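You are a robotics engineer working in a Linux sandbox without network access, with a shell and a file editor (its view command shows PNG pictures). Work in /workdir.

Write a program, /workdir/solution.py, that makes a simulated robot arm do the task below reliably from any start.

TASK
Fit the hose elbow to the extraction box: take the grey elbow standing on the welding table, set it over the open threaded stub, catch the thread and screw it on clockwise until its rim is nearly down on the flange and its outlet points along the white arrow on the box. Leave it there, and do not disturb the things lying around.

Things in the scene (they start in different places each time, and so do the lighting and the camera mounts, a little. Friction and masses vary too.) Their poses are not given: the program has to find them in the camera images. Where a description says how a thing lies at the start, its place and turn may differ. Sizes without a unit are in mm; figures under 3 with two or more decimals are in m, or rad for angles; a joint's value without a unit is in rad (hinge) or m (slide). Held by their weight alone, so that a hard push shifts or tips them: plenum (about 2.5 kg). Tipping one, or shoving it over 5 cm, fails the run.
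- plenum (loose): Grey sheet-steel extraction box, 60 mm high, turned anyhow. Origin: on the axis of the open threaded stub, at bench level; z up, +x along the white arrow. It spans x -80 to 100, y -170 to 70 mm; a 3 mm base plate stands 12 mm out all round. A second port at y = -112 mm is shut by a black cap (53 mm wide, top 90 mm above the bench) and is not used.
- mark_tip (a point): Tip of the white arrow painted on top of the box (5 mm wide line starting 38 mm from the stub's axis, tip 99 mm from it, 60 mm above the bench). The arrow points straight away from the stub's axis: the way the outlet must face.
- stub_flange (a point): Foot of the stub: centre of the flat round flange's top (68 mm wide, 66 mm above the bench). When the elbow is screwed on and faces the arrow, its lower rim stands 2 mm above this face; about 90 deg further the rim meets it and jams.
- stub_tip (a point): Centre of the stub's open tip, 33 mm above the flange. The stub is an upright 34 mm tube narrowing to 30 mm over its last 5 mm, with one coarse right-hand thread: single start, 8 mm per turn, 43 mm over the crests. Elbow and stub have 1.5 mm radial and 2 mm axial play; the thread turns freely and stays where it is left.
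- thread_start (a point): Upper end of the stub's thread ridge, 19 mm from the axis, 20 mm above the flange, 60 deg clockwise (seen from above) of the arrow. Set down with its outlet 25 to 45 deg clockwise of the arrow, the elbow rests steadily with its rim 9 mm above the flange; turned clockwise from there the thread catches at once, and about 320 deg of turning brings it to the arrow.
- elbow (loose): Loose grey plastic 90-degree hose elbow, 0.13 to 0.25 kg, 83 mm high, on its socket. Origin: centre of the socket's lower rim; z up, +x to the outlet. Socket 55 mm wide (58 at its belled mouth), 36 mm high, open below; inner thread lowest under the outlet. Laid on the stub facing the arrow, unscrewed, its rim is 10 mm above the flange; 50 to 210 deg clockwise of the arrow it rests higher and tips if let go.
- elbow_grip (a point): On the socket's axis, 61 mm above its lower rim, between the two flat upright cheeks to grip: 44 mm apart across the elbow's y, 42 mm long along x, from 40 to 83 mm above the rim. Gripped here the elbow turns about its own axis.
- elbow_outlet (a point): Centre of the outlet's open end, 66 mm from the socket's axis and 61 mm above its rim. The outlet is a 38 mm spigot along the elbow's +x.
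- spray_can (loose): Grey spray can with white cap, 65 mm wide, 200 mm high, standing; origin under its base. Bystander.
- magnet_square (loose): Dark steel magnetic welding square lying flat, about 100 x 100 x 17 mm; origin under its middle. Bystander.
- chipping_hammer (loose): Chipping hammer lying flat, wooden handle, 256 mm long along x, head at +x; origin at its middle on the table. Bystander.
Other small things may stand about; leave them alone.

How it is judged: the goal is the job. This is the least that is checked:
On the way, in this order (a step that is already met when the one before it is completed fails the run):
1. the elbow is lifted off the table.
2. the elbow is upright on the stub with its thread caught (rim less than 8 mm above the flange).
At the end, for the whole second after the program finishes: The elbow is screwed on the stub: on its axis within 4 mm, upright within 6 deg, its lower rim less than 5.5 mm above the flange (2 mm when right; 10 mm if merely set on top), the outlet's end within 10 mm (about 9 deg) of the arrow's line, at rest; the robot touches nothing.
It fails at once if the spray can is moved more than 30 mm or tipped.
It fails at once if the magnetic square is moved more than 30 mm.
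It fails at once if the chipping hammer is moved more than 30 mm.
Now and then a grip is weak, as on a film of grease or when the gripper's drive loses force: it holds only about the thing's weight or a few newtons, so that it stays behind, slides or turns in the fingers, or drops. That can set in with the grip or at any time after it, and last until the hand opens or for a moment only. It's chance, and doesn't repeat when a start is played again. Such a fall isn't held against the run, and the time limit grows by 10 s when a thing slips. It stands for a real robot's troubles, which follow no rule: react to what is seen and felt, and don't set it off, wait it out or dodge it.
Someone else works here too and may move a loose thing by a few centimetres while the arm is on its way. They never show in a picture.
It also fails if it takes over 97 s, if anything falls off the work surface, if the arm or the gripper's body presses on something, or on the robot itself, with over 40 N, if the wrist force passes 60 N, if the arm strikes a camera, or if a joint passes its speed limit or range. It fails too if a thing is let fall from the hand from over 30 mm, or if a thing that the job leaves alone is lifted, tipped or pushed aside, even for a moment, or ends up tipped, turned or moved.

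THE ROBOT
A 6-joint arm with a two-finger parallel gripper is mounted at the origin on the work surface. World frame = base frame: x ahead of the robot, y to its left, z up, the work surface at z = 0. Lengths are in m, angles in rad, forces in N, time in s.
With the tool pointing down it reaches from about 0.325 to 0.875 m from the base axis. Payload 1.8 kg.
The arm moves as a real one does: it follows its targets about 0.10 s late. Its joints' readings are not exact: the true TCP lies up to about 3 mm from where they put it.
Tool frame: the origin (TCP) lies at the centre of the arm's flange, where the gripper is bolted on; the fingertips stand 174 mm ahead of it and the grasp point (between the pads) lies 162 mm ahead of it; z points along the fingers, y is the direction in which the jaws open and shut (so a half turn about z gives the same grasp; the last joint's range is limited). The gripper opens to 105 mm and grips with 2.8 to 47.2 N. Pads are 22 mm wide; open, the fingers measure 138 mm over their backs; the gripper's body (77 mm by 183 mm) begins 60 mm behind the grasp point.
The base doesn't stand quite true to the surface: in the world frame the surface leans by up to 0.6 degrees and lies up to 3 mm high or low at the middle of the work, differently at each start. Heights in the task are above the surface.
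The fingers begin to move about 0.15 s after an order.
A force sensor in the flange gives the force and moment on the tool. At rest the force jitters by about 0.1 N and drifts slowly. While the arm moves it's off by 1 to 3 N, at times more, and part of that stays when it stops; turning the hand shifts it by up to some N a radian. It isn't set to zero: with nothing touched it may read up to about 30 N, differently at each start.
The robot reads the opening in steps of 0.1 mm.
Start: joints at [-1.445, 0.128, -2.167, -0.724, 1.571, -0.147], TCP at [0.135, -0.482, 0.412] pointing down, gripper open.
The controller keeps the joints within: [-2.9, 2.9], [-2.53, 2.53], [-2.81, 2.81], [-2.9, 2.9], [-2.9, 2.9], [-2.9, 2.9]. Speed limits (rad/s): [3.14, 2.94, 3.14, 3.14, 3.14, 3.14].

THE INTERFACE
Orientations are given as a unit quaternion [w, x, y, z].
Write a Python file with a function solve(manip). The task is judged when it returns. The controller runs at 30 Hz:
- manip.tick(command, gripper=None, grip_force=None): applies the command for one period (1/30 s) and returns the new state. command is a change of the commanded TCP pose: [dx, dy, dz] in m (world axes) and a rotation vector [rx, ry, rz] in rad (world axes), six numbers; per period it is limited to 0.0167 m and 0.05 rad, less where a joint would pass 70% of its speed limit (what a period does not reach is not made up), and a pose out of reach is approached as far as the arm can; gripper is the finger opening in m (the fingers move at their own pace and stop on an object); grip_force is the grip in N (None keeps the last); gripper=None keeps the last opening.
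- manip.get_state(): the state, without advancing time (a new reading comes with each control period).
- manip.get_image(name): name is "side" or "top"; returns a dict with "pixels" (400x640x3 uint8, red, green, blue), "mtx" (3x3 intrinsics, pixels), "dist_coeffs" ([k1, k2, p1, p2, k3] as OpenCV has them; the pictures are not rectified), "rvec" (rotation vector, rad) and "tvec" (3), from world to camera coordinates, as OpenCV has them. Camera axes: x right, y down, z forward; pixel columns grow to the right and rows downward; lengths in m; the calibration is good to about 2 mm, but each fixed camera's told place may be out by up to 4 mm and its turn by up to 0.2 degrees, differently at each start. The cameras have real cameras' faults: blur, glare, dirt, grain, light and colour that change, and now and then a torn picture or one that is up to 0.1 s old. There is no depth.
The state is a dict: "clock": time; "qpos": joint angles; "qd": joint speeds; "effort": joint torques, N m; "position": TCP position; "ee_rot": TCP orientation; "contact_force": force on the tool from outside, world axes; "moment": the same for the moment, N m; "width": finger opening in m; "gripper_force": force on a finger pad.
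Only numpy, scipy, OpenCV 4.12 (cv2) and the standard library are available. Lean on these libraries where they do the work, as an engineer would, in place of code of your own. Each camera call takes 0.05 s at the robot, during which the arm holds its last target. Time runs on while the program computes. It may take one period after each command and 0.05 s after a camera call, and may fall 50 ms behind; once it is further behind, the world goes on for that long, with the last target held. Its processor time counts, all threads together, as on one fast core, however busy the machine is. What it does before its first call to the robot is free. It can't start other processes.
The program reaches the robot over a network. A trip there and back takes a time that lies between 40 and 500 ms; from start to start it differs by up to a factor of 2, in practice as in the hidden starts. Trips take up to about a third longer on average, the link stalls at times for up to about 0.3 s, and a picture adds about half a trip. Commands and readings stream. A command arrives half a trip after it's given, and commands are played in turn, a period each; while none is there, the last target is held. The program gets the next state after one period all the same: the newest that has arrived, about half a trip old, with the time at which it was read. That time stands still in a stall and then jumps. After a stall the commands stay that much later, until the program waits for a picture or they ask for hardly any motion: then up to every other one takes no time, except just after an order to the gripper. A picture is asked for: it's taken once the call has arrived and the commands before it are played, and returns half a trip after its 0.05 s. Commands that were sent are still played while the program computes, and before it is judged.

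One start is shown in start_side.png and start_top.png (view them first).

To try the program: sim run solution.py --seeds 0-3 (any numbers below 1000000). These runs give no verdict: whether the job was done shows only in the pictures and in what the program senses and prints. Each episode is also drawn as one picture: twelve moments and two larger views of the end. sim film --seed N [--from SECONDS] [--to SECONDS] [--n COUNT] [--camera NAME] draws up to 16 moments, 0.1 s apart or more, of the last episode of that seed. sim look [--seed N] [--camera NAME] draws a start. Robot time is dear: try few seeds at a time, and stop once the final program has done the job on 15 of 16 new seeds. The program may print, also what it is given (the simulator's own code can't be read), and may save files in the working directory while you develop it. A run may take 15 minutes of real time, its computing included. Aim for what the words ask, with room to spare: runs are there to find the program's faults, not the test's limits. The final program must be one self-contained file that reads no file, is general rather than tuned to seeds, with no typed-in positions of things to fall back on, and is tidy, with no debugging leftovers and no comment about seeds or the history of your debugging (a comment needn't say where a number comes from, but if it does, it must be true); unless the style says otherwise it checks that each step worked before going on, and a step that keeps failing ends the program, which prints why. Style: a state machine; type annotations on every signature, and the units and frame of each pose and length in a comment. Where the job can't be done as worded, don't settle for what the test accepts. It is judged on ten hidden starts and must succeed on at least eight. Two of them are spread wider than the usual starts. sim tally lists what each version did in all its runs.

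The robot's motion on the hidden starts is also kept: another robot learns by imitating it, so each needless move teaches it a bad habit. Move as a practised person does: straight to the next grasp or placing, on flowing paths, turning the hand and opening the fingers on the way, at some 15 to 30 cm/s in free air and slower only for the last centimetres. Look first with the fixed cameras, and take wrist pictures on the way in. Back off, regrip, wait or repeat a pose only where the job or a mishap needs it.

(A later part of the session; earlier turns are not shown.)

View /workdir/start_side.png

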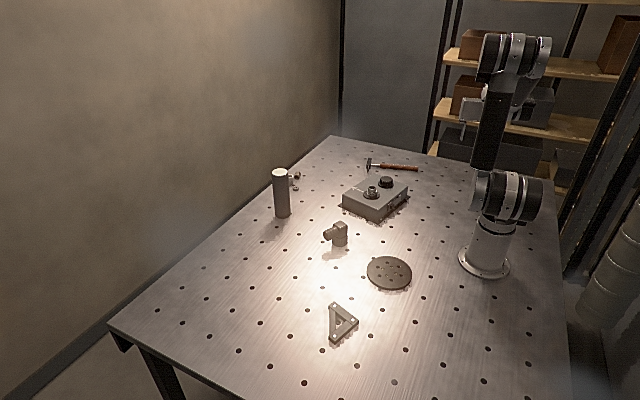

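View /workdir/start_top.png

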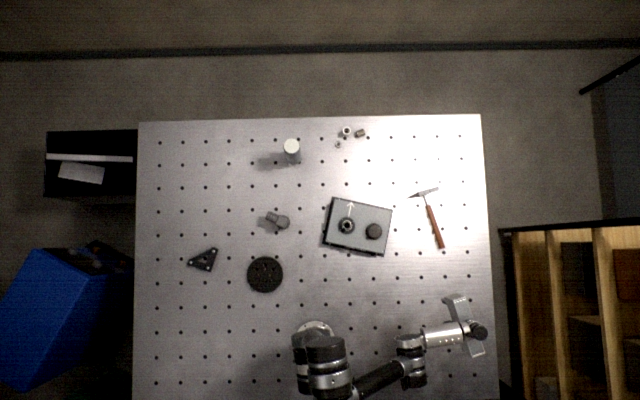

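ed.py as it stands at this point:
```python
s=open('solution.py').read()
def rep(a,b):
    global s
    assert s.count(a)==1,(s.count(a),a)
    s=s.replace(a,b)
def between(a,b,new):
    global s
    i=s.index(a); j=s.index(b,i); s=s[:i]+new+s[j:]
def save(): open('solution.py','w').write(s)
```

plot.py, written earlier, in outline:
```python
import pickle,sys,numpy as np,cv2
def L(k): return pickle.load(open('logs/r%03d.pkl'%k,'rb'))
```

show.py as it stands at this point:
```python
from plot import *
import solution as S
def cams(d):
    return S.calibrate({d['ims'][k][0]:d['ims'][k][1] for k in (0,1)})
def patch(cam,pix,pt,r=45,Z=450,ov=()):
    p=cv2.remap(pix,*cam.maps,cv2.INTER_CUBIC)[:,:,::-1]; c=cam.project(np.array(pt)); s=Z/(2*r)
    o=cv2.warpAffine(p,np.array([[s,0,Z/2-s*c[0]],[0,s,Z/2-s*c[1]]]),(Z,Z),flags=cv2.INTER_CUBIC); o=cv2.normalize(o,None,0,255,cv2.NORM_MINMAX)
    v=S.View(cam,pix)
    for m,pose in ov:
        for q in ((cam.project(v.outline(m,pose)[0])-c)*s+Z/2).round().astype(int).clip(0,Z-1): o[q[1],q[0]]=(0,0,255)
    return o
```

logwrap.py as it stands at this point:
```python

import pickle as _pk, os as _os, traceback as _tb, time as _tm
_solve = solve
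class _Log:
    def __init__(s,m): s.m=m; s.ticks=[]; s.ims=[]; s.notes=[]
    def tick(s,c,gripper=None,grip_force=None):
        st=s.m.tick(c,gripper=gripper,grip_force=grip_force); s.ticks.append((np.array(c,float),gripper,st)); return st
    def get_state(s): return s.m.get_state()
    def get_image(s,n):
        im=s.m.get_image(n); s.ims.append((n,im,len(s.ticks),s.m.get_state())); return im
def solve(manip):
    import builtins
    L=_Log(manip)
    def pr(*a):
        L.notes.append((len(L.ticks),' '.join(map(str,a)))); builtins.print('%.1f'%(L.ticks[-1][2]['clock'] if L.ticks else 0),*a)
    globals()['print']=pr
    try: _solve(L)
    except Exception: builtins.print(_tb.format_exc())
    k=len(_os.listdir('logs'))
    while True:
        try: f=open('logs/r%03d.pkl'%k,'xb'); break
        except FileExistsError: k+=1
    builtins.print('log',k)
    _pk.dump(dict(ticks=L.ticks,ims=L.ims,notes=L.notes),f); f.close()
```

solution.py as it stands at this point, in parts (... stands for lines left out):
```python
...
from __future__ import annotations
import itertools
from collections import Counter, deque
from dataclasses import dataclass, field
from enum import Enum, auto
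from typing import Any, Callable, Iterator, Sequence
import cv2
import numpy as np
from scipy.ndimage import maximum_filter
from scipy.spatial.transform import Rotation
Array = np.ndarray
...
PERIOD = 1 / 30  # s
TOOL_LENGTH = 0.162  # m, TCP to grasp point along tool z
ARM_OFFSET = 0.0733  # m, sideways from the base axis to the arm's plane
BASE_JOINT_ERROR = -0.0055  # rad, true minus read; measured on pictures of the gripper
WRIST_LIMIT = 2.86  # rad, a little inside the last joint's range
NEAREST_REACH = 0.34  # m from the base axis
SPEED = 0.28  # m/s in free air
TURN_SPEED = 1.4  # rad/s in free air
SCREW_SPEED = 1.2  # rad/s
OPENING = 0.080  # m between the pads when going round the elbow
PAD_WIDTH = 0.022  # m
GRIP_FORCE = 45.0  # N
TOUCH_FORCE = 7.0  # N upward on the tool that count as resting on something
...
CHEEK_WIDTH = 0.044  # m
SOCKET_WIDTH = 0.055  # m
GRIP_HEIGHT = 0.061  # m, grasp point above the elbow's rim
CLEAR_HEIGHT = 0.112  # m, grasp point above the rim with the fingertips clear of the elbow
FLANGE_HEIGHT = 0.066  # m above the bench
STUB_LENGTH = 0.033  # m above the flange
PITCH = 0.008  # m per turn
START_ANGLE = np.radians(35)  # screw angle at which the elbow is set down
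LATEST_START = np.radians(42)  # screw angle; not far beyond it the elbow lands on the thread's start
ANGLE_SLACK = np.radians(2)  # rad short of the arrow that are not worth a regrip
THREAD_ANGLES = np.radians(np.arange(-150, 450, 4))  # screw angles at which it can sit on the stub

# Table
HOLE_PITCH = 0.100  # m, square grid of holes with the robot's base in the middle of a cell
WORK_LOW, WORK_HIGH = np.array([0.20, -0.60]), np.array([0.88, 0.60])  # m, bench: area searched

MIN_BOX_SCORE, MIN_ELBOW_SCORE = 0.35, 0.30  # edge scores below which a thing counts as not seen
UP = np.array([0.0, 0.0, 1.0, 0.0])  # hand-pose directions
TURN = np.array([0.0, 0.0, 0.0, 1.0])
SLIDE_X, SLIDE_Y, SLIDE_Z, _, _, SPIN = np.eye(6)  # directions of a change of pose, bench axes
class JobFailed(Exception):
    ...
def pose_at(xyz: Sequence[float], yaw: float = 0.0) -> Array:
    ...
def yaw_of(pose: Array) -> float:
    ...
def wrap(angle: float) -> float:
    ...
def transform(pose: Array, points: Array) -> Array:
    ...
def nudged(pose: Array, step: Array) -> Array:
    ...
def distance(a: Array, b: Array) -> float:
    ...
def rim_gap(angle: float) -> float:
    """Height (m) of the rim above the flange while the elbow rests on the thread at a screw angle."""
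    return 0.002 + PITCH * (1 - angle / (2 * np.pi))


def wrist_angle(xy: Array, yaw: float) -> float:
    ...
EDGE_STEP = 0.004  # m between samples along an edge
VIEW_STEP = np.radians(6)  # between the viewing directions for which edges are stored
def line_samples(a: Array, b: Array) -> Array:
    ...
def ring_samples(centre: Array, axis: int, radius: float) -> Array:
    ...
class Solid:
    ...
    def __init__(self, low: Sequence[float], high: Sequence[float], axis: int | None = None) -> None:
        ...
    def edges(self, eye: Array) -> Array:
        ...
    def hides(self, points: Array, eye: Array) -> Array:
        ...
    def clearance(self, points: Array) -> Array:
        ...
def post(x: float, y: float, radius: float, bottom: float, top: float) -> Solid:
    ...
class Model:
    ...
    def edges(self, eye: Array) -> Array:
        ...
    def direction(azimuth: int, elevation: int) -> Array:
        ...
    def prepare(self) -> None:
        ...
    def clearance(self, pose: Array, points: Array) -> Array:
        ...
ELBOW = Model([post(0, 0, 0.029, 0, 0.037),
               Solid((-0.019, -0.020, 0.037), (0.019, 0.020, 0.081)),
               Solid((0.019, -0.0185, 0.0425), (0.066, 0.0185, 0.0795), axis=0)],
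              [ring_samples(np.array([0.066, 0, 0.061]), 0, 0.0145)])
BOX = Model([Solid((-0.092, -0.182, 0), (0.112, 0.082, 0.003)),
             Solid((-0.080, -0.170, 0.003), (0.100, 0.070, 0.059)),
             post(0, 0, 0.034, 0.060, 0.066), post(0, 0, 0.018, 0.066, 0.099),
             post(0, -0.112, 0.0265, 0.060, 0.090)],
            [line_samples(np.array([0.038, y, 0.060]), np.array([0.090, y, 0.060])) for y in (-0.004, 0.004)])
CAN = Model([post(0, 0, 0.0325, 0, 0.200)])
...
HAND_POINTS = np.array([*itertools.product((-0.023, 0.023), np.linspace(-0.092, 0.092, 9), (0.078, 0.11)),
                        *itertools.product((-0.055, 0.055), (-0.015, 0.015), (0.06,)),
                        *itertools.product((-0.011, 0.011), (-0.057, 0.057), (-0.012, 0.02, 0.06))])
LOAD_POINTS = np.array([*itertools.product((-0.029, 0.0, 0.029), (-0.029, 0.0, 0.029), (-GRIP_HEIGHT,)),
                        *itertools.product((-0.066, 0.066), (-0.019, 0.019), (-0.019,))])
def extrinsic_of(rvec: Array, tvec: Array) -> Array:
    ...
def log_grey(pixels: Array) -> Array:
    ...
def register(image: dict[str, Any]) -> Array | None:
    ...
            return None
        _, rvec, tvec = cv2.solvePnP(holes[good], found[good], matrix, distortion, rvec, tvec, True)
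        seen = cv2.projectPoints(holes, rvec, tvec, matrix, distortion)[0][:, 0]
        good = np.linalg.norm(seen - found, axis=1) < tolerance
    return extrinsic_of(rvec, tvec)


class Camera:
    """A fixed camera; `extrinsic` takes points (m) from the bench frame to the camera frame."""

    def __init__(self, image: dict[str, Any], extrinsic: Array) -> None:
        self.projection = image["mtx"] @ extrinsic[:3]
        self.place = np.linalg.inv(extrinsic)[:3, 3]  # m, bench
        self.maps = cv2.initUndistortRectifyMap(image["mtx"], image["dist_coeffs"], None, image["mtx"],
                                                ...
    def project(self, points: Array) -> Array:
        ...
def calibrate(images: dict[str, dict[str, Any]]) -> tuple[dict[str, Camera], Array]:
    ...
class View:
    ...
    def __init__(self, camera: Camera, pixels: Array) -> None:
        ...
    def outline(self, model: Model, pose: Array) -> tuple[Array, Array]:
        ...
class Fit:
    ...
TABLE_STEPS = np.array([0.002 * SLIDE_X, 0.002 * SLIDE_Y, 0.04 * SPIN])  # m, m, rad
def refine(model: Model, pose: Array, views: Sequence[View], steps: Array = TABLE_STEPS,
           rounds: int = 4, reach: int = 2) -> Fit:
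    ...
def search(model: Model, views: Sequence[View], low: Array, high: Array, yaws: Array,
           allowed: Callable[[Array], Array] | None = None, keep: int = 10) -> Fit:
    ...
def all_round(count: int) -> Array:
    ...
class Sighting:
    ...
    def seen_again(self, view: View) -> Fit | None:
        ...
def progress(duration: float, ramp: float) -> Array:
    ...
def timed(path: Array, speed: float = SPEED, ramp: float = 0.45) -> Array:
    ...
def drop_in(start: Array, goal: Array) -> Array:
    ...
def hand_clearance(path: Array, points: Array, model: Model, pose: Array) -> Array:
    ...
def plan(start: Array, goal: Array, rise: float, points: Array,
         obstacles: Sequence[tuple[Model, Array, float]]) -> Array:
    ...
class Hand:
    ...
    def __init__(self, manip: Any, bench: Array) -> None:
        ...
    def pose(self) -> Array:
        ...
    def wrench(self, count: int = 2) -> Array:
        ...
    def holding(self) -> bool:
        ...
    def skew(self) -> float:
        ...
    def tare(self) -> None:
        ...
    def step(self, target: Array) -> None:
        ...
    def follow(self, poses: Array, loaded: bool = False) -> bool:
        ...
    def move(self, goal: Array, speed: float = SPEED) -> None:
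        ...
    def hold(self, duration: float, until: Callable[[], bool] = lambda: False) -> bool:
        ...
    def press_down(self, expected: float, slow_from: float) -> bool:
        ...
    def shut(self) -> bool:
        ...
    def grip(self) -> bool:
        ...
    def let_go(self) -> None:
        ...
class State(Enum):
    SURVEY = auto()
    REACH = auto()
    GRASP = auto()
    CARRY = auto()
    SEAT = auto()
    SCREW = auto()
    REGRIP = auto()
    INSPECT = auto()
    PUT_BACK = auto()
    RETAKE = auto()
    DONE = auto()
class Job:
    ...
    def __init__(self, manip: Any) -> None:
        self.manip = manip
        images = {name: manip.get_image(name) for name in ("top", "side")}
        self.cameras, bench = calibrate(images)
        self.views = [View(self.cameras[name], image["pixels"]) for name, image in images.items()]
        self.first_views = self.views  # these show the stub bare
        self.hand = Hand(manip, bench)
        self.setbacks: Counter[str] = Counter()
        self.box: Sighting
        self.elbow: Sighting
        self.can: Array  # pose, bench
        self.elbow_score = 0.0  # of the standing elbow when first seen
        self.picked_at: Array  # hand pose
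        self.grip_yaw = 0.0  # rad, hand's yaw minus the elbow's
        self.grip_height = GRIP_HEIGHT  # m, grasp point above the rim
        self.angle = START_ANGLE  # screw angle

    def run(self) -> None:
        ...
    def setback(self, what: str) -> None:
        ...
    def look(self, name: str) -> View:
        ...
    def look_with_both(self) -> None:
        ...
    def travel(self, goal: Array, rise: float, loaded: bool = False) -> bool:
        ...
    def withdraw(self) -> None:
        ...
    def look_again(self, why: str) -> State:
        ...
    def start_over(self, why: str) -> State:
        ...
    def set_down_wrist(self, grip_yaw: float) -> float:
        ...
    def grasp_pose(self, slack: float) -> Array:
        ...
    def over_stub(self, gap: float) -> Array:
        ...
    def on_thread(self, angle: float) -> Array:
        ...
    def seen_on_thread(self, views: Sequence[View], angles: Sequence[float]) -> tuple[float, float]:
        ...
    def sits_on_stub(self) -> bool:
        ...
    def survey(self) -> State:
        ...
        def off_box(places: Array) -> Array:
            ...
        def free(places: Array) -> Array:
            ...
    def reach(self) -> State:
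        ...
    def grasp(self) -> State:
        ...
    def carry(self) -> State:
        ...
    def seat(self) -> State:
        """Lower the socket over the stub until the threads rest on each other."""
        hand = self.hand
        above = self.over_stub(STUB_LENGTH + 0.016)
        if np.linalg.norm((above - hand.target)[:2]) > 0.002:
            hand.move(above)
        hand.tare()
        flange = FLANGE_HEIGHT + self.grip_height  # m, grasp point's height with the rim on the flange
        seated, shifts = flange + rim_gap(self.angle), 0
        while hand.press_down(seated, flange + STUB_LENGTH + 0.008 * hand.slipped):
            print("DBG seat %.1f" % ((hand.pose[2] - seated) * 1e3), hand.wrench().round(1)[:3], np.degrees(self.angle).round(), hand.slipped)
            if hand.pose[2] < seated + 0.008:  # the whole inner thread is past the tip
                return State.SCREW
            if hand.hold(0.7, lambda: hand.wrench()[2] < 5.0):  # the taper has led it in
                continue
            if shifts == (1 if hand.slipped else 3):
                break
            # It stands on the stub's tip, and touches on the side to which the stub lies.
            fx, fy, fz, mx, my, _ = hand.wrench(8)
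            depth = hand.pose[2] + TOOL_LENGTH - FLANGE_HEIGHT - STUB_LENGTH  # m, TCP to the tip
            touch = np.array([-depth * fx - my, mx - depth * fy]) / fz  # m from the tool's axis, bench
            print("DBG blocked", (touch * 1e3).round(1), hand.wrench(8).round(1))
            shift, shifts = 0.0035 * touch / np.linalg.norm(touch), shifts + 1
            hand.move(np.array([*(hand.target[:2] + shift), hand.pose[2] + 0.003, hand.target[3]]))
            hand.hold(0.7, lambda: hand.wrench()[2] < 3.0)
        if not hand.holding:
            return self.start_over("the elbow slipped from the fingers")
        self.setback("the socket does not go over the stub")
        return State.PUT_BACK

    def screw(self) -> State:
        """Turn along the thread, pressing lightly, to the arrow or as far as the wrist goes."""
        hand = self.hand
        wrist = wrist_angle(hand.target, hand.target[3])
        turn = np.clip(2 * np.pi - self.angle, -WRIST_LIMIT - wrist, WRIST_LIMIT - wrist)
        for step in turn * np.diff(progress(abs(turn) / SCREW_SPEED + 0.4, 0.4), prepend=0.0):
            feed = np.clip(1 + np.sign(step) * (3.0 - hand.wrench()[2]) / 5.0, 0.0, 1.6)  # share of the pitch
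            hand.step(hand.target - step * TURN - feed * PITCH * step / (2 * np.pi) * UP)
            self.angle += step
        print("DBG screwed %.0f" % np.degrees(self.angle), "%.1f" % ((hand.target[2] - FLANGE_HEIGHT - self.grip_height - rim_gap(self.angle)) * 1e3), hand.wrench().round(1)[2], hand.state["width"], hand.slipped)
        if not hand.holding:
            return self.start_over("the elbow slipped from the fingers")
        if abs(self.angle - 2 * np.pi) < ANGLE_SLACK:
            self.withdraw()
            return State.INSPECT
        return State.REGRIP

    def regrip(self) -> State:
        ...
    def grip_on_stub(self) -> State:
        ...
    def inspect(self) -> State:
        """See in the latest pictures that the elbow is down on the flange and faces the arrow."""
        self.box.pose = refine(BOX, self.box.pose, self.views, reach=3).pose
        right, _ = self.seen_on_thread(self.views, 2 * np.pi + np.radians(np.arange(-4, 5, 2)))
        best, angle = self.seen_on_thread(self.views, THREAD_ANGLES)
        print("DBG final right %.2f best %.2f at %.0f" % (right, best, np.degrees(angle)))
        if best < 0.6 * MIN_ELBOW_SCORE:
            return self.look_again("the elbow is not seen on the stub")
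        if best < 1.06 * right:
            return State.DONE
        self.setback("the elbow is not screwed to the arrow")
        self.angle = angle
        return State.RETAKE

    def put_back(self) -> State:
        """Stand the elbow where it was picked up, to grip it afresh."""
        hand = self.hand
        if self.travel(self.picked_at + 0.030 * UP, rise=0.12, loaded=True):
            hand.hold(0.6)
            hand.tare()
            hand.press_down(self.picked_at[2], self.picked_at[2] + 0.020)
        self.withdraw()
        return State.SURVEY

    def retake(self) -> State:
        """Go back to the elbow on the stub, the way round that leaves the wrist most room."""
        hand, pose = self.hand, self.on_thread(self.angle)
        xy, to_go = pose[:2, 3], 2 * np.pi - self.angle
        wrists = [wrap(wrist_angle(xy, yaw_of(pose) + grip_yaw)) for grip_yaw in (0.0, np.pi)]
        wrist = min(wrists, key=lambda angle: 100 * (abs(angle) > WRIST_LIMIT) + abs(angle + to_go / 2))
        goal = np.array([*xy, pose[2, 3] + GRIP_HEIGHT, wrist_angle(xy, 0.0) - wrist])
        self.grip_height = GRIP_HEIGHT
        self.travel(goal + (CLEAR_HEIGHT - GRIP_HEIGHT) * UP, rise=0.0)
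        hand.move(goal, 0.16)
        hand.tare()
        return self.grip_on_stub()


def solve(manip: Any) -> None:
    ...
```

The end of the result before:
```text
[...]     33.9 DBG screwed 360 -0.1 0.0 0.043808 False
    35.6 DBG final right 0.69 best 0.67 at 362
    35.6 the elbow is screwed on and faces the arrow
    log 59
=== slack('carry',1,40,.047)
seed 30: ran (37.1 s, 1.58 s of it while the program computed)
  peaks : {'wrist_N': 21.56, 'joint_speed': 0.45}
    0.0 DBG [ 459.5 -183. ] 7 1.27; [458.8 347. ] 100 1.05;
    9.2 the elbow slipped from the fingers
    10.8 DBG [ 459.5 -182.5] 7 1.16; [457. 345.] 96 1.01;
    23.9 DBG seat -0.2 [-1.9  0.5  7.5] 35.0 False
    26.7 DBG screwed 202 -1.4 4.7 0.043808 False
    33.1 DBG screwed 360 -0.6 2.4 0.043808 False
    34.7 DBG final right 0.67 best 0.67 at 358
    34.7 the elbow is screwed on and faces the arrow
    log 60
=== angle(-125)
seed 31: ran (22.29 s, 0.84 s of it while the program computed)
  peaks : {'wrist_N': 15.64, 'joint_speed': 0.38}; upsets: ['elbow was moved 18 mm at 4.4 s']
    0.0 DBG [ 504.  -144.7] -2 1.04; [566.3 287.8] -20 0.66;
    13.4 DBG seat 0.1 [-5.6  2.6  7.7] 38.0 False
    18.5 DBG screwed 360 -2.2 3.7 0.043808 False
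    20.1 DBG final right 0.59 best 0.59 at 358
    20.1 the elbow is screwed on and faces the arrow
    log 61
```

```bash
cd /workdir; . ./t.sh; t 26 "angle(-125)"; t 32 "slack('carry',45,3)"; t 33 "slack('seat',30,12)"; t 34 "offset(0,18)"; t 41 ""; python3 plot.py 62 19 40
```

View /workdir/a.png

```text
=== angle(-125)
seed 26: stopped at 35.76 s: the force at the wrist passed 60 N (35.76 s, 0.82 s of it while the program computed)
  peaks : {'wrist_N': 60.98, 'joint_speed': 0.57}
    0.0 DBG [ 575.3 -226. ] 17 1.22; [487. 284.] -142 0.83;
    15.2 DBG seat 1.0 [-1.8  1.3  8.1] 35.0 False
    18.1 DBG screwed 209 -0.2 4.0 0.043808 False
    24.8 DBG screwed 264 0.1 3.3 0.043808 False
    30.4 DBG screwed 360 0.6 3.8 0.043808 False
    32.0 DBG final right 0.32 best 0.48 at 386
    32.0 the elbow is not screwed to the arrow
=== slack('carry',45,3)
seed 32: ran (18.4 s, 3.76 s of it while the program computed)
  peaks : {'wrist_N': 22.66, 'joint_speed': 0.42}
    0.0 DBG [ 474.5 -151. ] -14 1.26; [474.  214.3] -102 0.65;
    9.4 the elbow slipped from the fingers
    10.9 DBG [ 474.8 -151.5] -14 1.03; [ 472.  -359.5] 110 0.42;
    10.9 no upright elbow is in sight
    10.9 DBG [ 474.5 -151.5] -14 1.03; [ 470.5 -359. ] 109 0.41;
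    10.9 no upright elbow is in sight
    10.9 DBG [ 474.5 -151.5] -14 1.03; [ 470.5 -359. ] 109 0.41;
    10.9 no upright elbow is in sight
    10.9 DBG [ 474.8 -151.5] -14 1.03; [ 470.5 -359.2] 110 0.41;
    10.9 stopped: no upright elbow is in sight (4 times)
    log 62
=== slack('seat',30,12)
seed 33: ran (47.64 s, 1.49 s of it while the program computed)
  peaks : {'wrist_N': 37.36, 'joint_speed': 0.52}; upsets: ['elbow was moved 18 mm at 4.2 s']
    0.0 DBG [ 494.3 -110. ] -20 1.30; [486.8 137.5] 111 0.80;
    12.2 DBG seat 16.5 [-1.6 -0.   8.6] 35.0 True
    12.9 DBG blocked [-11.9  -6.2] [-7.6  2.2 29.3  0.3  2.  -0.1]
    14.6 DBG seat 16.4 [-1.  -0.3 11.8] 35.0 True
    15.3 the socket does not go over the stub
    15.3 put_back
    21.9 DBG [ 486.  -108.5] -17 1.04; [510.5 143.8] 111 0.78;
    34.1 DBG seat 0.1 [-1.1 -2.1  7.1] 35.0 False
    39.1 DBG screwed 348 -0.6 4.5 0.043808 False
    43.5 DBG screwed 360 -0.1 0.2 0.043808 False
    45.1 DBG final right 0.59 best 0.59 at 358
    45.1 the elbow is screwed on and faces the arrow
    log 63
=== offset(0,18)
seed 34: ran (28.12 s, 0.79 s of it while the program computed)
  peaks : {'wrist_N': 27.9, 'joint_speed': 0.46}
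    0.0 DBG [586.5 -58.2] 12 1.22; [465.5 358.8] -101 0.99;
    11.3 DBG seat 23.2 [-2.8  0.6  8.8] 40.0 False
    12.0 DBG blocked [ -8.6 -17.8] [-5.6  0.5 21.6 -0.3  1.4 -0.1]
    13.5 DBG seat 23.1 [-2.6  0.9 10.6] 40.0 False
    14.2 DBG blocked [ -5.7 -25.1] [-4.3  1.5 22.2 -0.2  1.1 -0.1]
    16.8 DBG seat 12.9 [-1.1 -4.5  9. ] 40.0 False
    17.4 DBG blocked [-13.1 -23. ] [-8.  -4.7 27.1 -1.6  2.  -0.1]
    19.1 DBG seat 10.1 [-2.2 -5.3  7. ] 40.0 False
    19.3 DBG seat 7.6 [-2.2 -4.6  8.1] 40.0 False
    24.4 DBG screwed 360 -0.4 3.5 0.043808 False
    26.0 DBG final right 0.71 best 0.71 at 354
    26.0 the elbow is screwed on and faces the arrow
    log 64
=== 
seed 41: ran (26.48 s, 0.83 s of it while the program computed)
  peaks : {'wrist_N': 20.35, 'joint_speed': 0.45}; upsets: ['elbow was moved 15 mm at 4.1 s']
    0.0 DBG [561.  -42.5] 26 1.29; [682.5 165.5] 134 0.78;
    13.3 DBG seat 0.3 [-3.6 -0.1  8.2] 35.0 False
    16.2 DBG screwed 202 -0.9 3.9 0.043808 False
    22.6 DBG screwed 360 -0.1 3.6 0.043808 False
    24.2 DBG final right 0.71 best 0.71 at 358
    24.2 the elbow is screwed on and faces the arrow
    log 65
Traceback (most recent call last):
  File "/workdir/plot.py", line 18, in <module>
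    if __name__=='__main__': plot(int(sys.argv[1]),*map(float,sys.argv[2:4]),*sys.argv[4:])
                             ~~~~^^^^^^^^^^^^^^^^^^^^^^^^^^^^^^^^^^^^^^^^^^^^^^^^^^^^^^^^^^
  File "/workdir/plot.py", line 10, in plot
    a=a[m]; lo,hi=a.min(),a.max()+1e-6; Y=lambda y:r*H+H-12-(y-lo)/(hi-lo)*(H-24)
                  ~~~~~^^
ValueError: zero-size array to reduction operation minimum which has no identity
```

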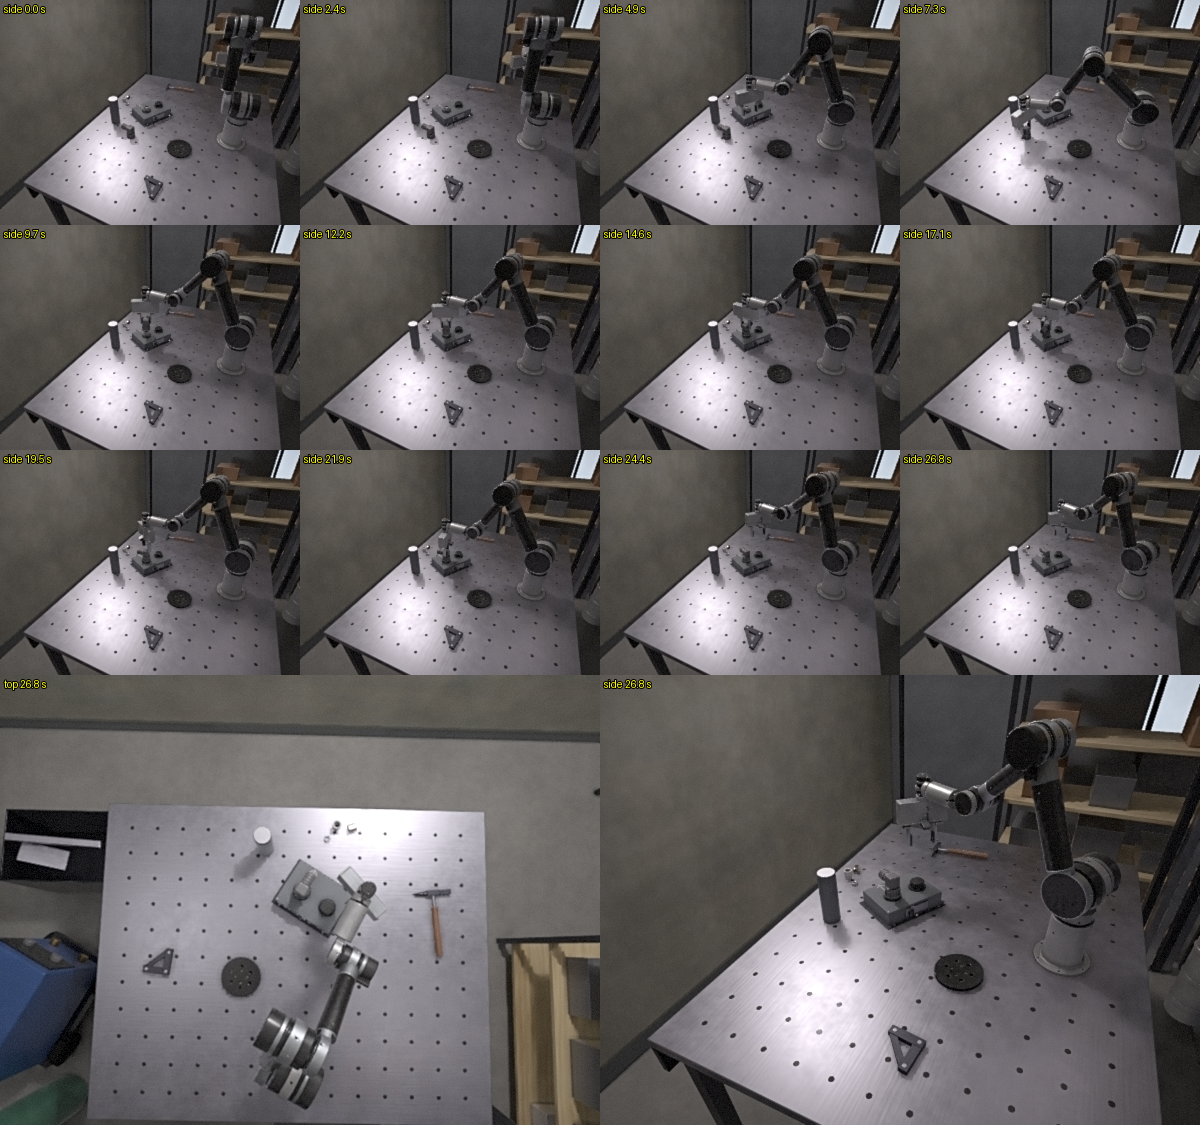

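```bash
cd /workdir; python3 - <<'E'
from ed import *
import ed
between("        self.box.pose = refine(BOX, self.box.pose, self.views, reach=3).pose","    def put_back",'''        xy, yaw = self.box.pose[:2, 3], yaw_of(self.box.pose)
        box = search(BOX, self.views, xy - 0.04, xy + 0.04, yaw + np.radians(np.arange(-48, 49, 8)), keep=4)
        self.box.pose = box.pose
        self.angle += wrap(yaw_of(box.pose) - yaw)  # the box may have turned under the held elbow
        felt, _ = self.seen_on_thread(self.views, self.angle + np.radians(np.arange(-4, 5, 2)))
        seen, angle = self.seen_on_thread(self.views, THREAD_ANGLES)
        print("DBG final felt %.2f at %.1f best %.2f at %.0f" % (felt, np.degrees(self.angle), seen, np.degrees(angle)), ((box.pose[:2, 3] - xy) * 1e3).round(1))
        if box.score < MIN_BOX_SCORE or seen < 0.6 * MIN_ELBOW_SCORE:
            return self.look_again("the elbow is not seen on the stub")
        if seen > 1.06 * felt:  # the wrist gives the angle more finely, unless the pictures disagree
            self.angle = angle
        if abs(self.angle - 2 * np.pi) < np.radians(4.5):
            return State.DONE
        self.setback("the elbow is not screwed to the arrow")
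        return State.RETAKE

''')
rep('''        if self.travel(self.picked_at + 0.030 * UP, rise=0.12, loaded=True):''','''        hand.move(hand.target + 0.045 * UP)  # straight off the stub
        if self.travel(self.picked_at + 0.030 * UP, rise=0.04, loaded=True):''')
rep('''        hand.move(goal, 0.16)
        hand.tare()
        return self.grip_on_stub()''','''        hand.hold(0.4)
        hand.tare()
        for pose in timed(np.array([hand.target, goal]), 0.015):  # a fingertip may meet the outlet
            if hand.wrench()[2] > TOUCH_FORCE:
                return self.start_over("a finger landed on the elbow")
            hand.step(pose)
        return self.grip_on_stub()''')
save()
E
. ./t.sh; t 26 "angle(-125)"; python3 plot.py 66 24 44; python3 - <<'E'
from plot import *
for k in [*range(24,28),*range(29,48),*range(56,62),63,64,65,66]:
    d=L(k); N=d['notes']; o=[]
    for (i,n),(j,_) in zip(N,N[1:]):
        if n=='screw' and j-i>12:
            m=np.array([x[2]['moment'][2] for x in d['ticks'][i-7:j]]); o.append(round(float((m[7:]-m[:-7]).max()),2))
    print(k,o,end='; ')
E
```

View /workdir/a.png

```text
=== angle(-125)
seed 26: ran (53.87 s, 2.42 s of it while the program computed)
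  peaks : {'wrist_N': 23.92, 'joint_speed': 0.57}
    0.0 DBG [ 575.3 -226. ] 17 1.22; [487. 284.] -142 0.83;
    15.2 DBG seat 1.0 [-1.8  1.2  8.1] 35.0 False
    18.1 DBG screwed 209 -0.2 4.0 0.043808 False
    24.8 DBG screwed 264 -0.3 2.7 0.043955999999999995 True
    30.4 DBG screwed 360 0.5 5.0 0.043808 False
    32.0 DBG final felt 0.39 at 360.0 best 0.54 at 390 [0.2 0.3]
    32.0 the elbow is not screwed to the arrow
    37.5 a finger landed on the elbow
    38.8 DBG final felt 0.57 at 389.7 best 0.59 at 402 [-0.2  0. ]
    38.8 the elbow is not screwed to the arrow
    43.7 a finger landed on the elbow
    45.1 DBG final felt 0.55 at 389.7 best 0.60 at 406 [-0.  0.]
    45.1 the elbow is not screwed to the arrow
    49.9 a finger landed on the elbow
    51.3 DBG final felt 0.61 at 406.0 best 0.61 at 406 [-0.   0.5]
    51.3 stopped: the elbow is not screwed to the arrow (4 times)
    log 66
24 [0.18]; 25 [0.19, 0.02]; 26 [0.26, 0.02]; 27 [0.21, 0.06]; 29 [0.17, 0.05]; 30 [0.24, 0.03]; 31 [0.17, 0.03]; 32 [0.18, 0.06]; 33 [0.17, 0.03]; 34 [0.21, 0.11]; 35 [0.15, 0.04]; 36 [0.25, 0.02]; 37 [0.09, 0.07]; 38 [0.18, 0.05]; 39 [0.18, 0.01]; 40 [0.17, 0.01]; 41 [0.16, 0.01]; 42 [0.17]; 43 [0.14, 0.15]; 44 [0.2, 0.08]; 45 [0.3, 0.06]; 46 [0.22, 0.02]; 47 [0.16]; 56 [0.14, 0.03]; 57 [0.04, 0.06]; 58 [0.16, 0.03]; 59 [0.24, 0.04, 0.08, 0.02]; 60 [0.16, 0.15]; 61 [0.19]; 63 [0.16, 0.03]; 64 [0.65]; 65 [0.22, 0.05]; 66 [0.14, 0.06, 0.03];
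```

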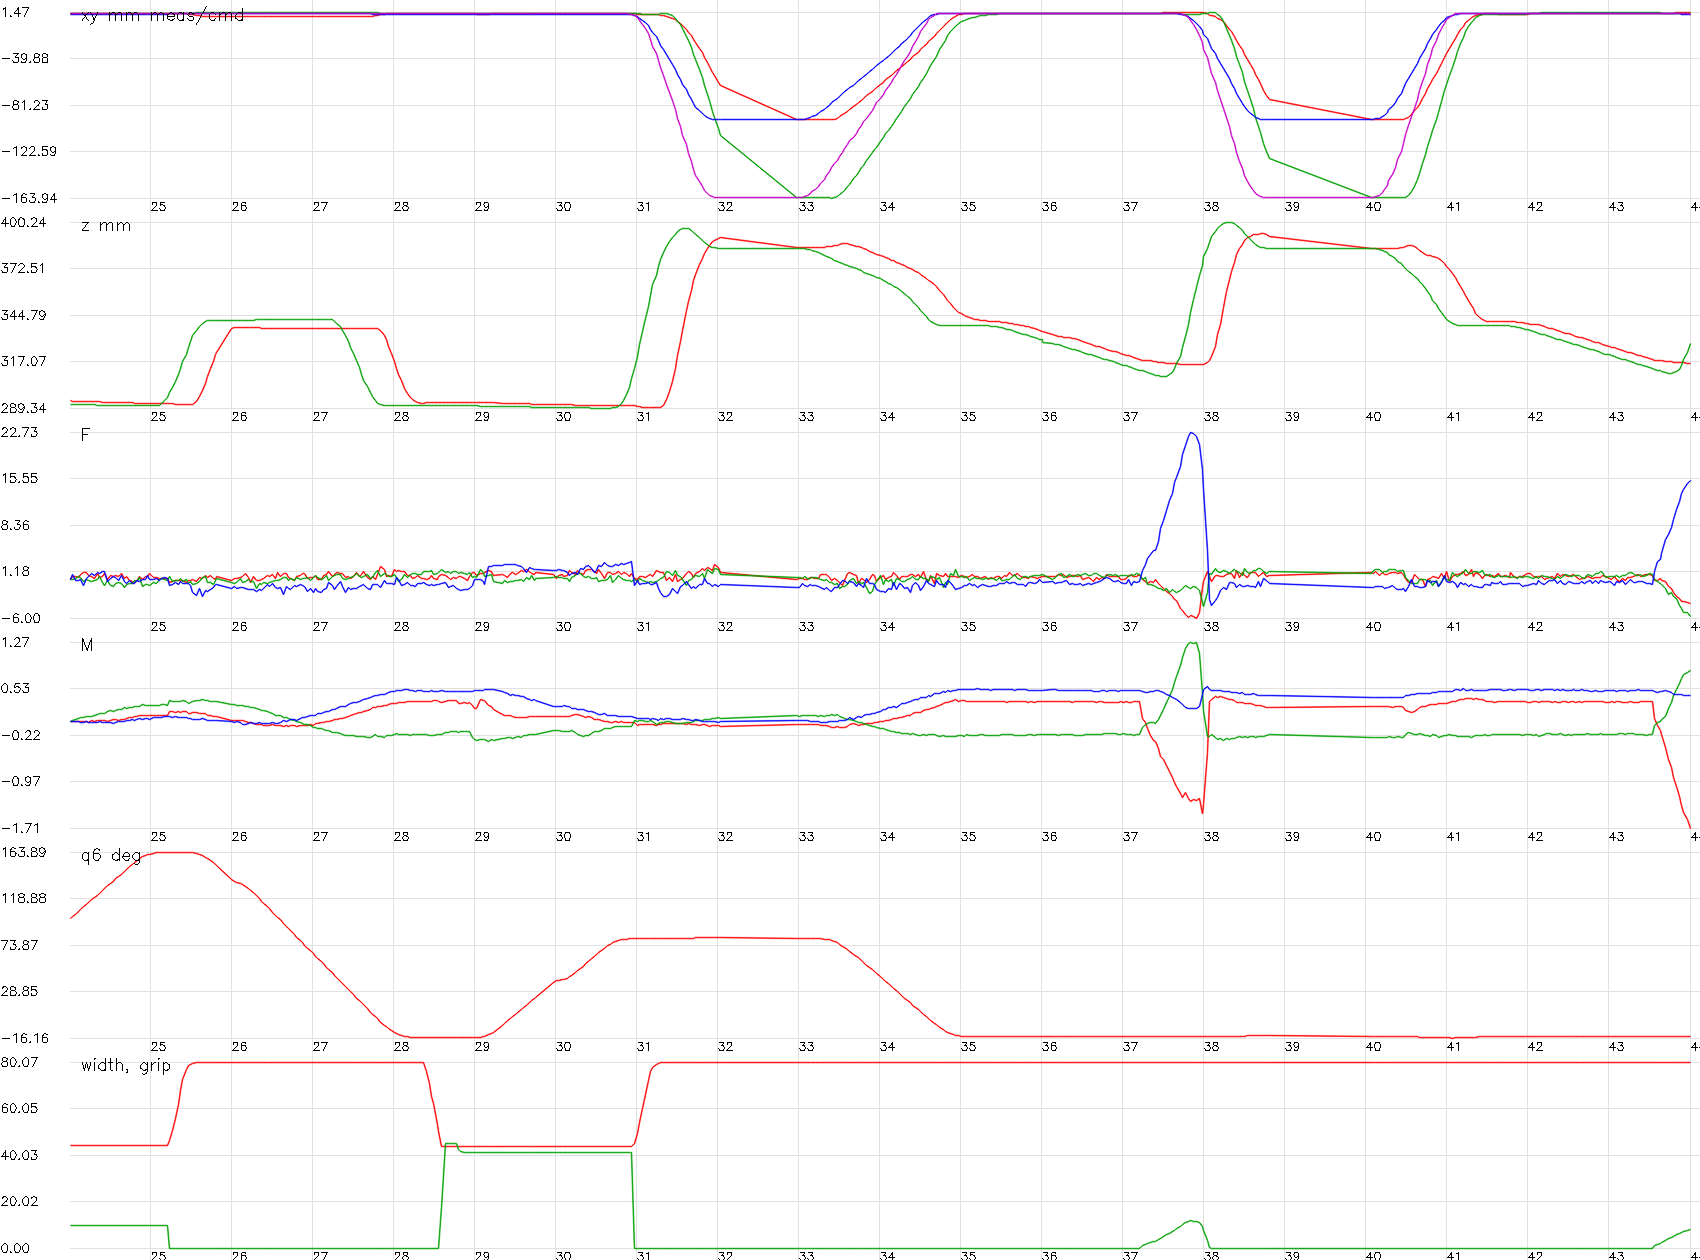

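```bash
cd /workdir; python3 - <<'E'
from ed import *
import ed
rep("np.arange(-150, 450, 4)","np.arange(-150, 540, 4)")
rep("    return 0.002 + PITCH * (1 - angle / (2 * np.pi))","    return max(0.002 + PITCH * (1 - angle / (2 * np.pi)), 0.0)")
between("        while hand.press_down(seated","            print(\"DBG seat",'''        while True:
            met = hand.press_down(seated, flange + STUB_LENGTH + 0.008 * hand.slipped)
            if not hand.holding:
                return self.start_over("the elbow slipped from the fingers")
            if not met:  # lower than the thread allows: the pads are sliding down the cheeks
                self.setback("the grip is too weak to press with")
                hand.let_go()
                hand.move(np.array([*hand.target[:2], seated, hand.target[3]]))
                return self.grip_on_stub()
''')
rep('''                break
            # It stands''','''                self.setback("the socket does not go over the stub")
                return State.PUT_BACK
            # It stands''')
rep('''        if not hand.holding:
            return self.start_over("the elbow slipped from the fingers")
        self.setback("the socket does not go over the stub")
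        return State.PUT_BACK
''','')
rep('''        images = {name: manip.get_image(name) for name in ("top", "side")}
''','''        images = {name: clear_picture(manip, name) for name in ("top", "side")}
''')
rep("class Camera:",'''def clear_picture(manip: Any, name: str) -> dict[str, Any]:
    """A picture in which the table's holes show, or else the last of three."""
    for _ in range(3):
        image = manip.get_image(name)
        if register(image) is not None:
            break
    return image


class Camera:''')
save()
E
cat >> inj.py <<'E'
def weak(state):
    def f(o,j):
        if _first('w'):
            t=j.manip.tick; c=dict(on=True)
            def tick(cmd,gripper=None,grip_force=None):
                c['on']&=gripper==0
                return t(cmd,gripper=gripper,grip_force=2.8 if c['on'] else grip_force)
            j.manip.tick=tick
        return o(j)
    _wrap(Job,state,f)
def turned(deg):
    def f(o,j):
        if _first('t'): j.box.pose=nudged(j.box.pose,SPIN*np.radians(deg))
        return o(j)
    _wrap(Job,'seat',f)
E
. ./t.sh; t 35 "weak('carry')"; t 36 "weak('carry')"; t 37 "turned(-25)"; t 33 "slack('seat',30,12)"; t 38 "angle(-30)"
```

```text
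=== weak('carry')
seed 35: ran (42.93 s, 2.93 s of it while the program computed)
  peaks : {'wrist_N': 7.05, 'joint_speed': 0.62}; upsets: ['elbow was moved 22 mm at 3.9 s']
    0.0 DBG [ 581.  -221.5] 36 1.21; [563.8 145.8] -128 0.47;
    12.1 DBG seat 12.5 [0.2 2.1 7.3] 35.0 True
    12.8 DBG blocked [-11.  -23.1] [ 1.3 -0.2  8.1 -0.2 -0.2 -0. ]
    14.0 DBG seat 7.6 [1.4 0.2 8.1] 35.0 True
    17.2 DBG screwed 228 10.9 4.5 0.043955999999999995 True
    21.1 the fingers missed the cheeks
    22.7 DBG [ 581.3 -221.5] 36 1.15; [ 259.8 -224.5] -30 0.43;
    27.9 the fingers missed the cheeks
    29.6 DBG [ 581.  -221.5] 36 1.21; [ 254.3 -228.2] -42 0.45;
    34.4 the fingers missed the cheeks
    36.3 DBG [ 581.  -221.5] 36 1.21; [ 271.8 -238. ] -81 0.55;
    41.4 stopped: the fingers missed the cheeks (4 times)
    log 67
=== weak('carry')
seed 36: ran (26.54 s, 0.85 s of it while the program computed)
  peaks : {'wrist_N': 5.78, 'joint_speed': 0.45}
    0.0 DBG [ 438.3 -244.5] -7 1.11; [475.5 214. ] 39 0.84;
    13.3 DBG seat 0.4 [-2.   1.2  7.1] 35.0 True
    16.1 DBG screwed 194 -2.1 2.6 0.043955999999999995 True
    22.6 DBG screwed 360 0.5 4.6 0.043808 False
    24.2 DBG final felt 0.62 at 360.0 best 0.61 at 358 [-0.2  0.3]
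    24.2 the elbow is screwed on and faces the arrow
    log 68
=== turned(-25)
seed 37: ran (38.27 s, 0.96 s of it while the program computed)
  peaks : {'wrist_N': 19.81, 'joint_speed': 0.57}
    0.0 DBG [ 456.5 -164.7] 16 1.09; [577.   98.5] -147 0.52;
    13.4 DBG seat 0.4 [-3.2  2.1  8.1] 35.0 False
    16.3 DBG screwed 209 -1.8 6.3 0.043955999999999995 False
    22.8 DBG screwed 360 -0.3 3.5 0.043808 False
    24.4 DBG final felt 0.40 at 384.6 best 0.60 at 366 [ 1.3 -0.7]
    24.4 the elbow is not screwed to the arrow
    34.0 DBG screwed 360 -0.1 -0.2 0.044843999999999995 False
    35.6 DBG final felt 0.62 at 360.0 best 0.61 at 366 [0. 0.]
    35.6 the elbow is screwed on and faces the arrow
    log 69
=== slack('seat',30,12)
seed 33: ran (48.78 s, 1.52 s of it while the program computed)
  peaks : {'wrist_N': 36.51, 'joint_speed': 0.52}; upsets: ['elbow was moved 18 mm at 4.2 s']
    0.0 DBG [ 494.3 -110. ] -20 1.30; [486.8 137.5] 111 0.80;
    12.2 DBG seat 22.3 [-1.4  0.4  8.8] 35.0 True
    12.9 DBG blocked [-12.1   2.7] [ 1.2  0.7  8.1  0.2 -0.2 -0. ]
    14.6 DBG seat 17.2 [-0.2 -1.1  7.5] 35.0 True
    15.3 the socket does not go over the stub
    15.3 put_back
    23.0 DBG [ 490.8 -112.2] -19 1.02; [509.5 145.8] 110 0.83;
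    35.3 DBG seat 0.0 [-1.4  0.1  7.4] 35.0 False
    40.2 DBG screwed 346 -1.2 5.1 0.043808 False
    44.6 DBG screwed 360 -0.1 1.2 0.043808 False
    46.2 DBG final felt 0.65 at 359.7 best 0.63 at 358 [0.3 1.3]
    46.2 the elbow is screwed on and faces the arrow
    log 70
=== angle(-30)
seed 38: ran (44.37 s, 0.96 s of it while the program computed)
  peaks : {'wrist_N': 18.18, 'joint_speed': 0.45}; upsets: ['elbow was moved 34 mm at 4.1 s']
    0.0 DBG [ 595.  -202.2] 11 1.23; [475. 188.] 19 1.03;
    14.7 the grip is too weak to press with
    19.0 DBG screwed 200 -2.2 -14.0 0.043808 False
    26.0 DBG screwed 350 2.7 5.4 0.043808 False
    30.3 DBG screwed 360 0.0 8.9 0.043808 False
    31.9 DBG final felt 0.36 at 358.6 best 0.70 at 390 [0.5 1.5]
    31.9 the elbow is not screwed to the arrow
    40.1 DBG screwed 360 -0.1 6.8 0.043808 False
    41.7 DBG final felt 0.72 at 360.0 best 0.71 at 362 [-0.   0.8]
    41.7 the elbow is screwed on and faces the arrow
    log 71
```

```bash
cd /workdir; python3 plot.py 71 10.5 20; python3 - <<'E'
from show import *
from scipy.spatial.transform import Rotation as R
T2=[]
for k,by in ((67,36),(68,-7),(71,11)):
    d=L(k); C,b=cams(d); inv=np.linalg.inv(S.pose_at((0,0,0),.0055)@b)
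    im=[x for x in d['ims'] if x[0]=='side'][2]; s=d['ticks'][im[2]+2][2]
    rim=S.transform(inv,s['position']+R.from_quat(s['ee_rot'],scalar_first=True).apply([0,0,.223])); p=S.pose_at(rim,np.radians(by-35))
    T2.append(patch(C['side'],im[1]['pixels'],rim+[0,0,.04],r=32,Z=500,ov=[(S.ELBOW,p)]))
cv2.imwrite('b.png',np.hstack(T2))
E
sim film --seed 35 --from 9 --to 22 --n 12
```

View /workdir/a.png

View /workdir/b.png

```text
picture: /workdir/pics/part_0_35.png
```

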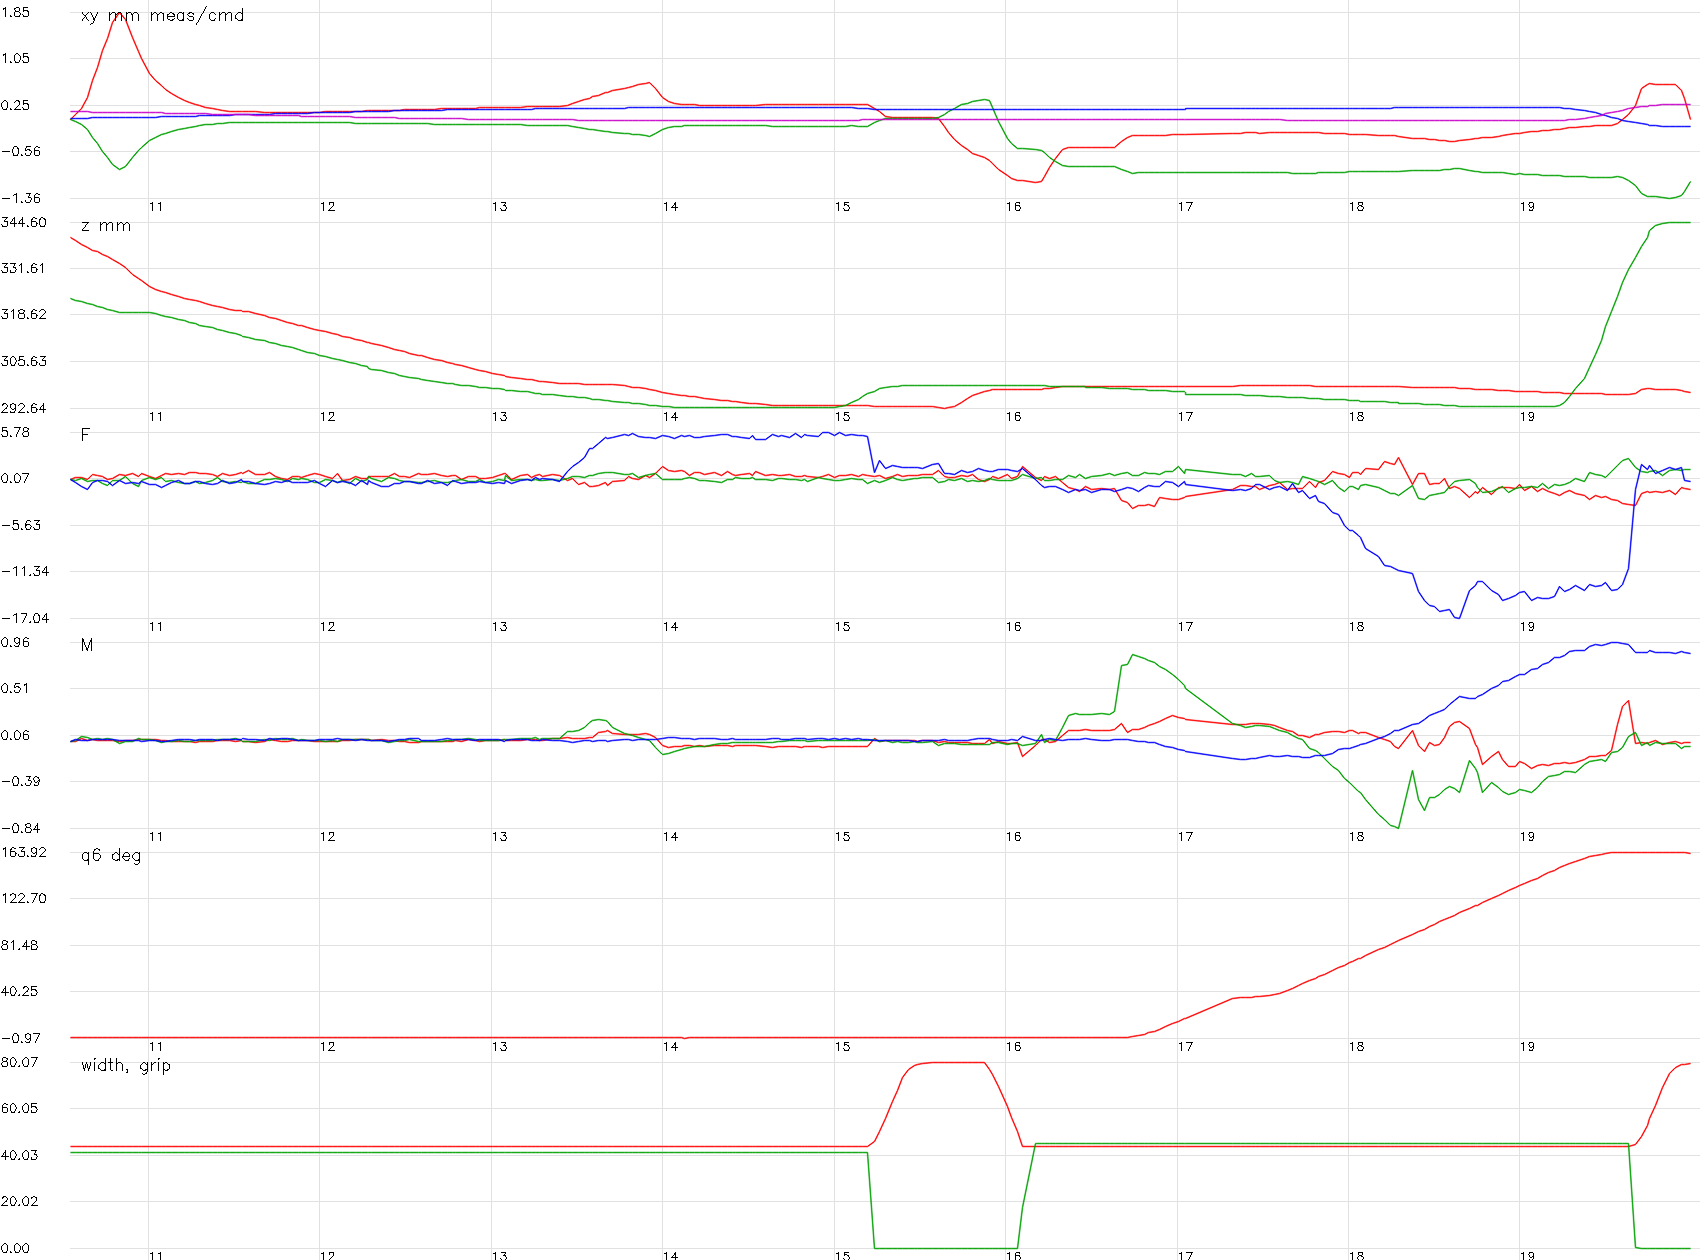

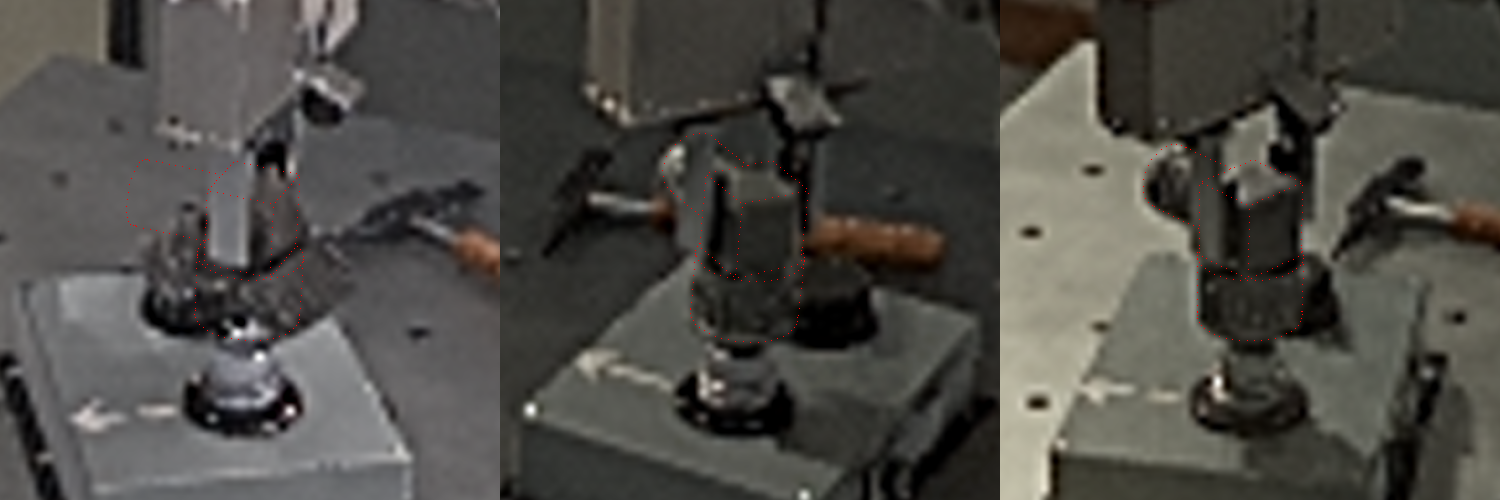

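```bash
cd /workdir; cat > t8.py <<'E'
from show import *
import re,time
from scipy.spatial.transform import Rotation as R
S.ELBOW.prepare()
for k in [*range(4,20),*range(24,48),*range(56,62),*range(63,int(sys.argv[1]))]:
    d=L(k); C,b=cams(d); inv=np.linalg.inv(S.pose_at((0,0,0),.0055)@b)
    i=[i for i,n in d['notes'] if n=='seat']
    if not i or k==59: continue
    im=[x for x in d['ims'] if x[0]=='side' and x[2]==i[0]][0]; s=d['ticks'][im[2]+2][2]
    by=np.radians(float(re.search(r'\] (\S+)',d['notes'][1][1]).group(1))-35)
    g=S.transform(inv,s['position']+R.from_quat(s['ee_rot'],scalar_first=True).apply([0,0,.162])); v=S.View(C['side'],im[1]['pixels'])
    t=time.time(); sc={}
    for p in range(0,50,7):
        for sl in (0,.006,.012,.018):
            pose=S.pose_at(g,by)@S.nudged(np.eye(4),np.array([0,0,0,0,np.radians(p),0]))@S.pose_at((0,0,-.061-sl))
            sc[p,sl]=S.refine(S.ELBOW,pose,[v],.001*np.eye(6)[[0,2]],1).score
    a=max((x,q) for q,x in sc.items() if q[0]<=7); c=max((x,q) for q,x in sc.items() if q[0]>=21)
    print(k,'%.2f'%a[0],a[1],'%.2f'%c[0],c[1],'ratio %.2f'%(c[0]/a[0]),'%.2fs'%(time.time()-t))
E
OMP_NUM_THREADS=1 python3 t8.py 72 | sort -k9 -n -r | head -12
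```

```text
67 0.22 (7, 0) 0.38 (42, 0.006) ratio 1.74 0.01s
10 0.45 (7, 0) 0.56 (28, 0) ratio 1.25 0.01s
30 0.52 (0, 0) 0.57 (35, 0) ratio 1.10 0.01s
27 0.61 (0, 0.006) 0.66 (35, 0.006) ratio 1.08 0.01s
13 0.65 (7, 0) 0.69 (49, 0.012) ratio 1.07 0.01s
17 0.56 (7, 0) 0.58 (35, 0) ratio 1.03 0.01s
63 0.55 (7, 0) 0.56 (28, 0.006) ratio 1.02 0.01s
5 0.74 (7, 0) 0.75 (21, 0) ratio 1.02 0.01s
44 0.60 (0, 0) 0.61 (28, 0.006) ratio 1.02 0.01s
31 0.56 (0, 0) 0.55 (28, 0.006) ratio 0.98 0.01s
15 0.51 (0, 0) 0.49 (28, 0.012) ratio 0.97 0.01s
41 0.65 (0, 0) 0.61 (49, 0) ratio 0.95 0.01s
```

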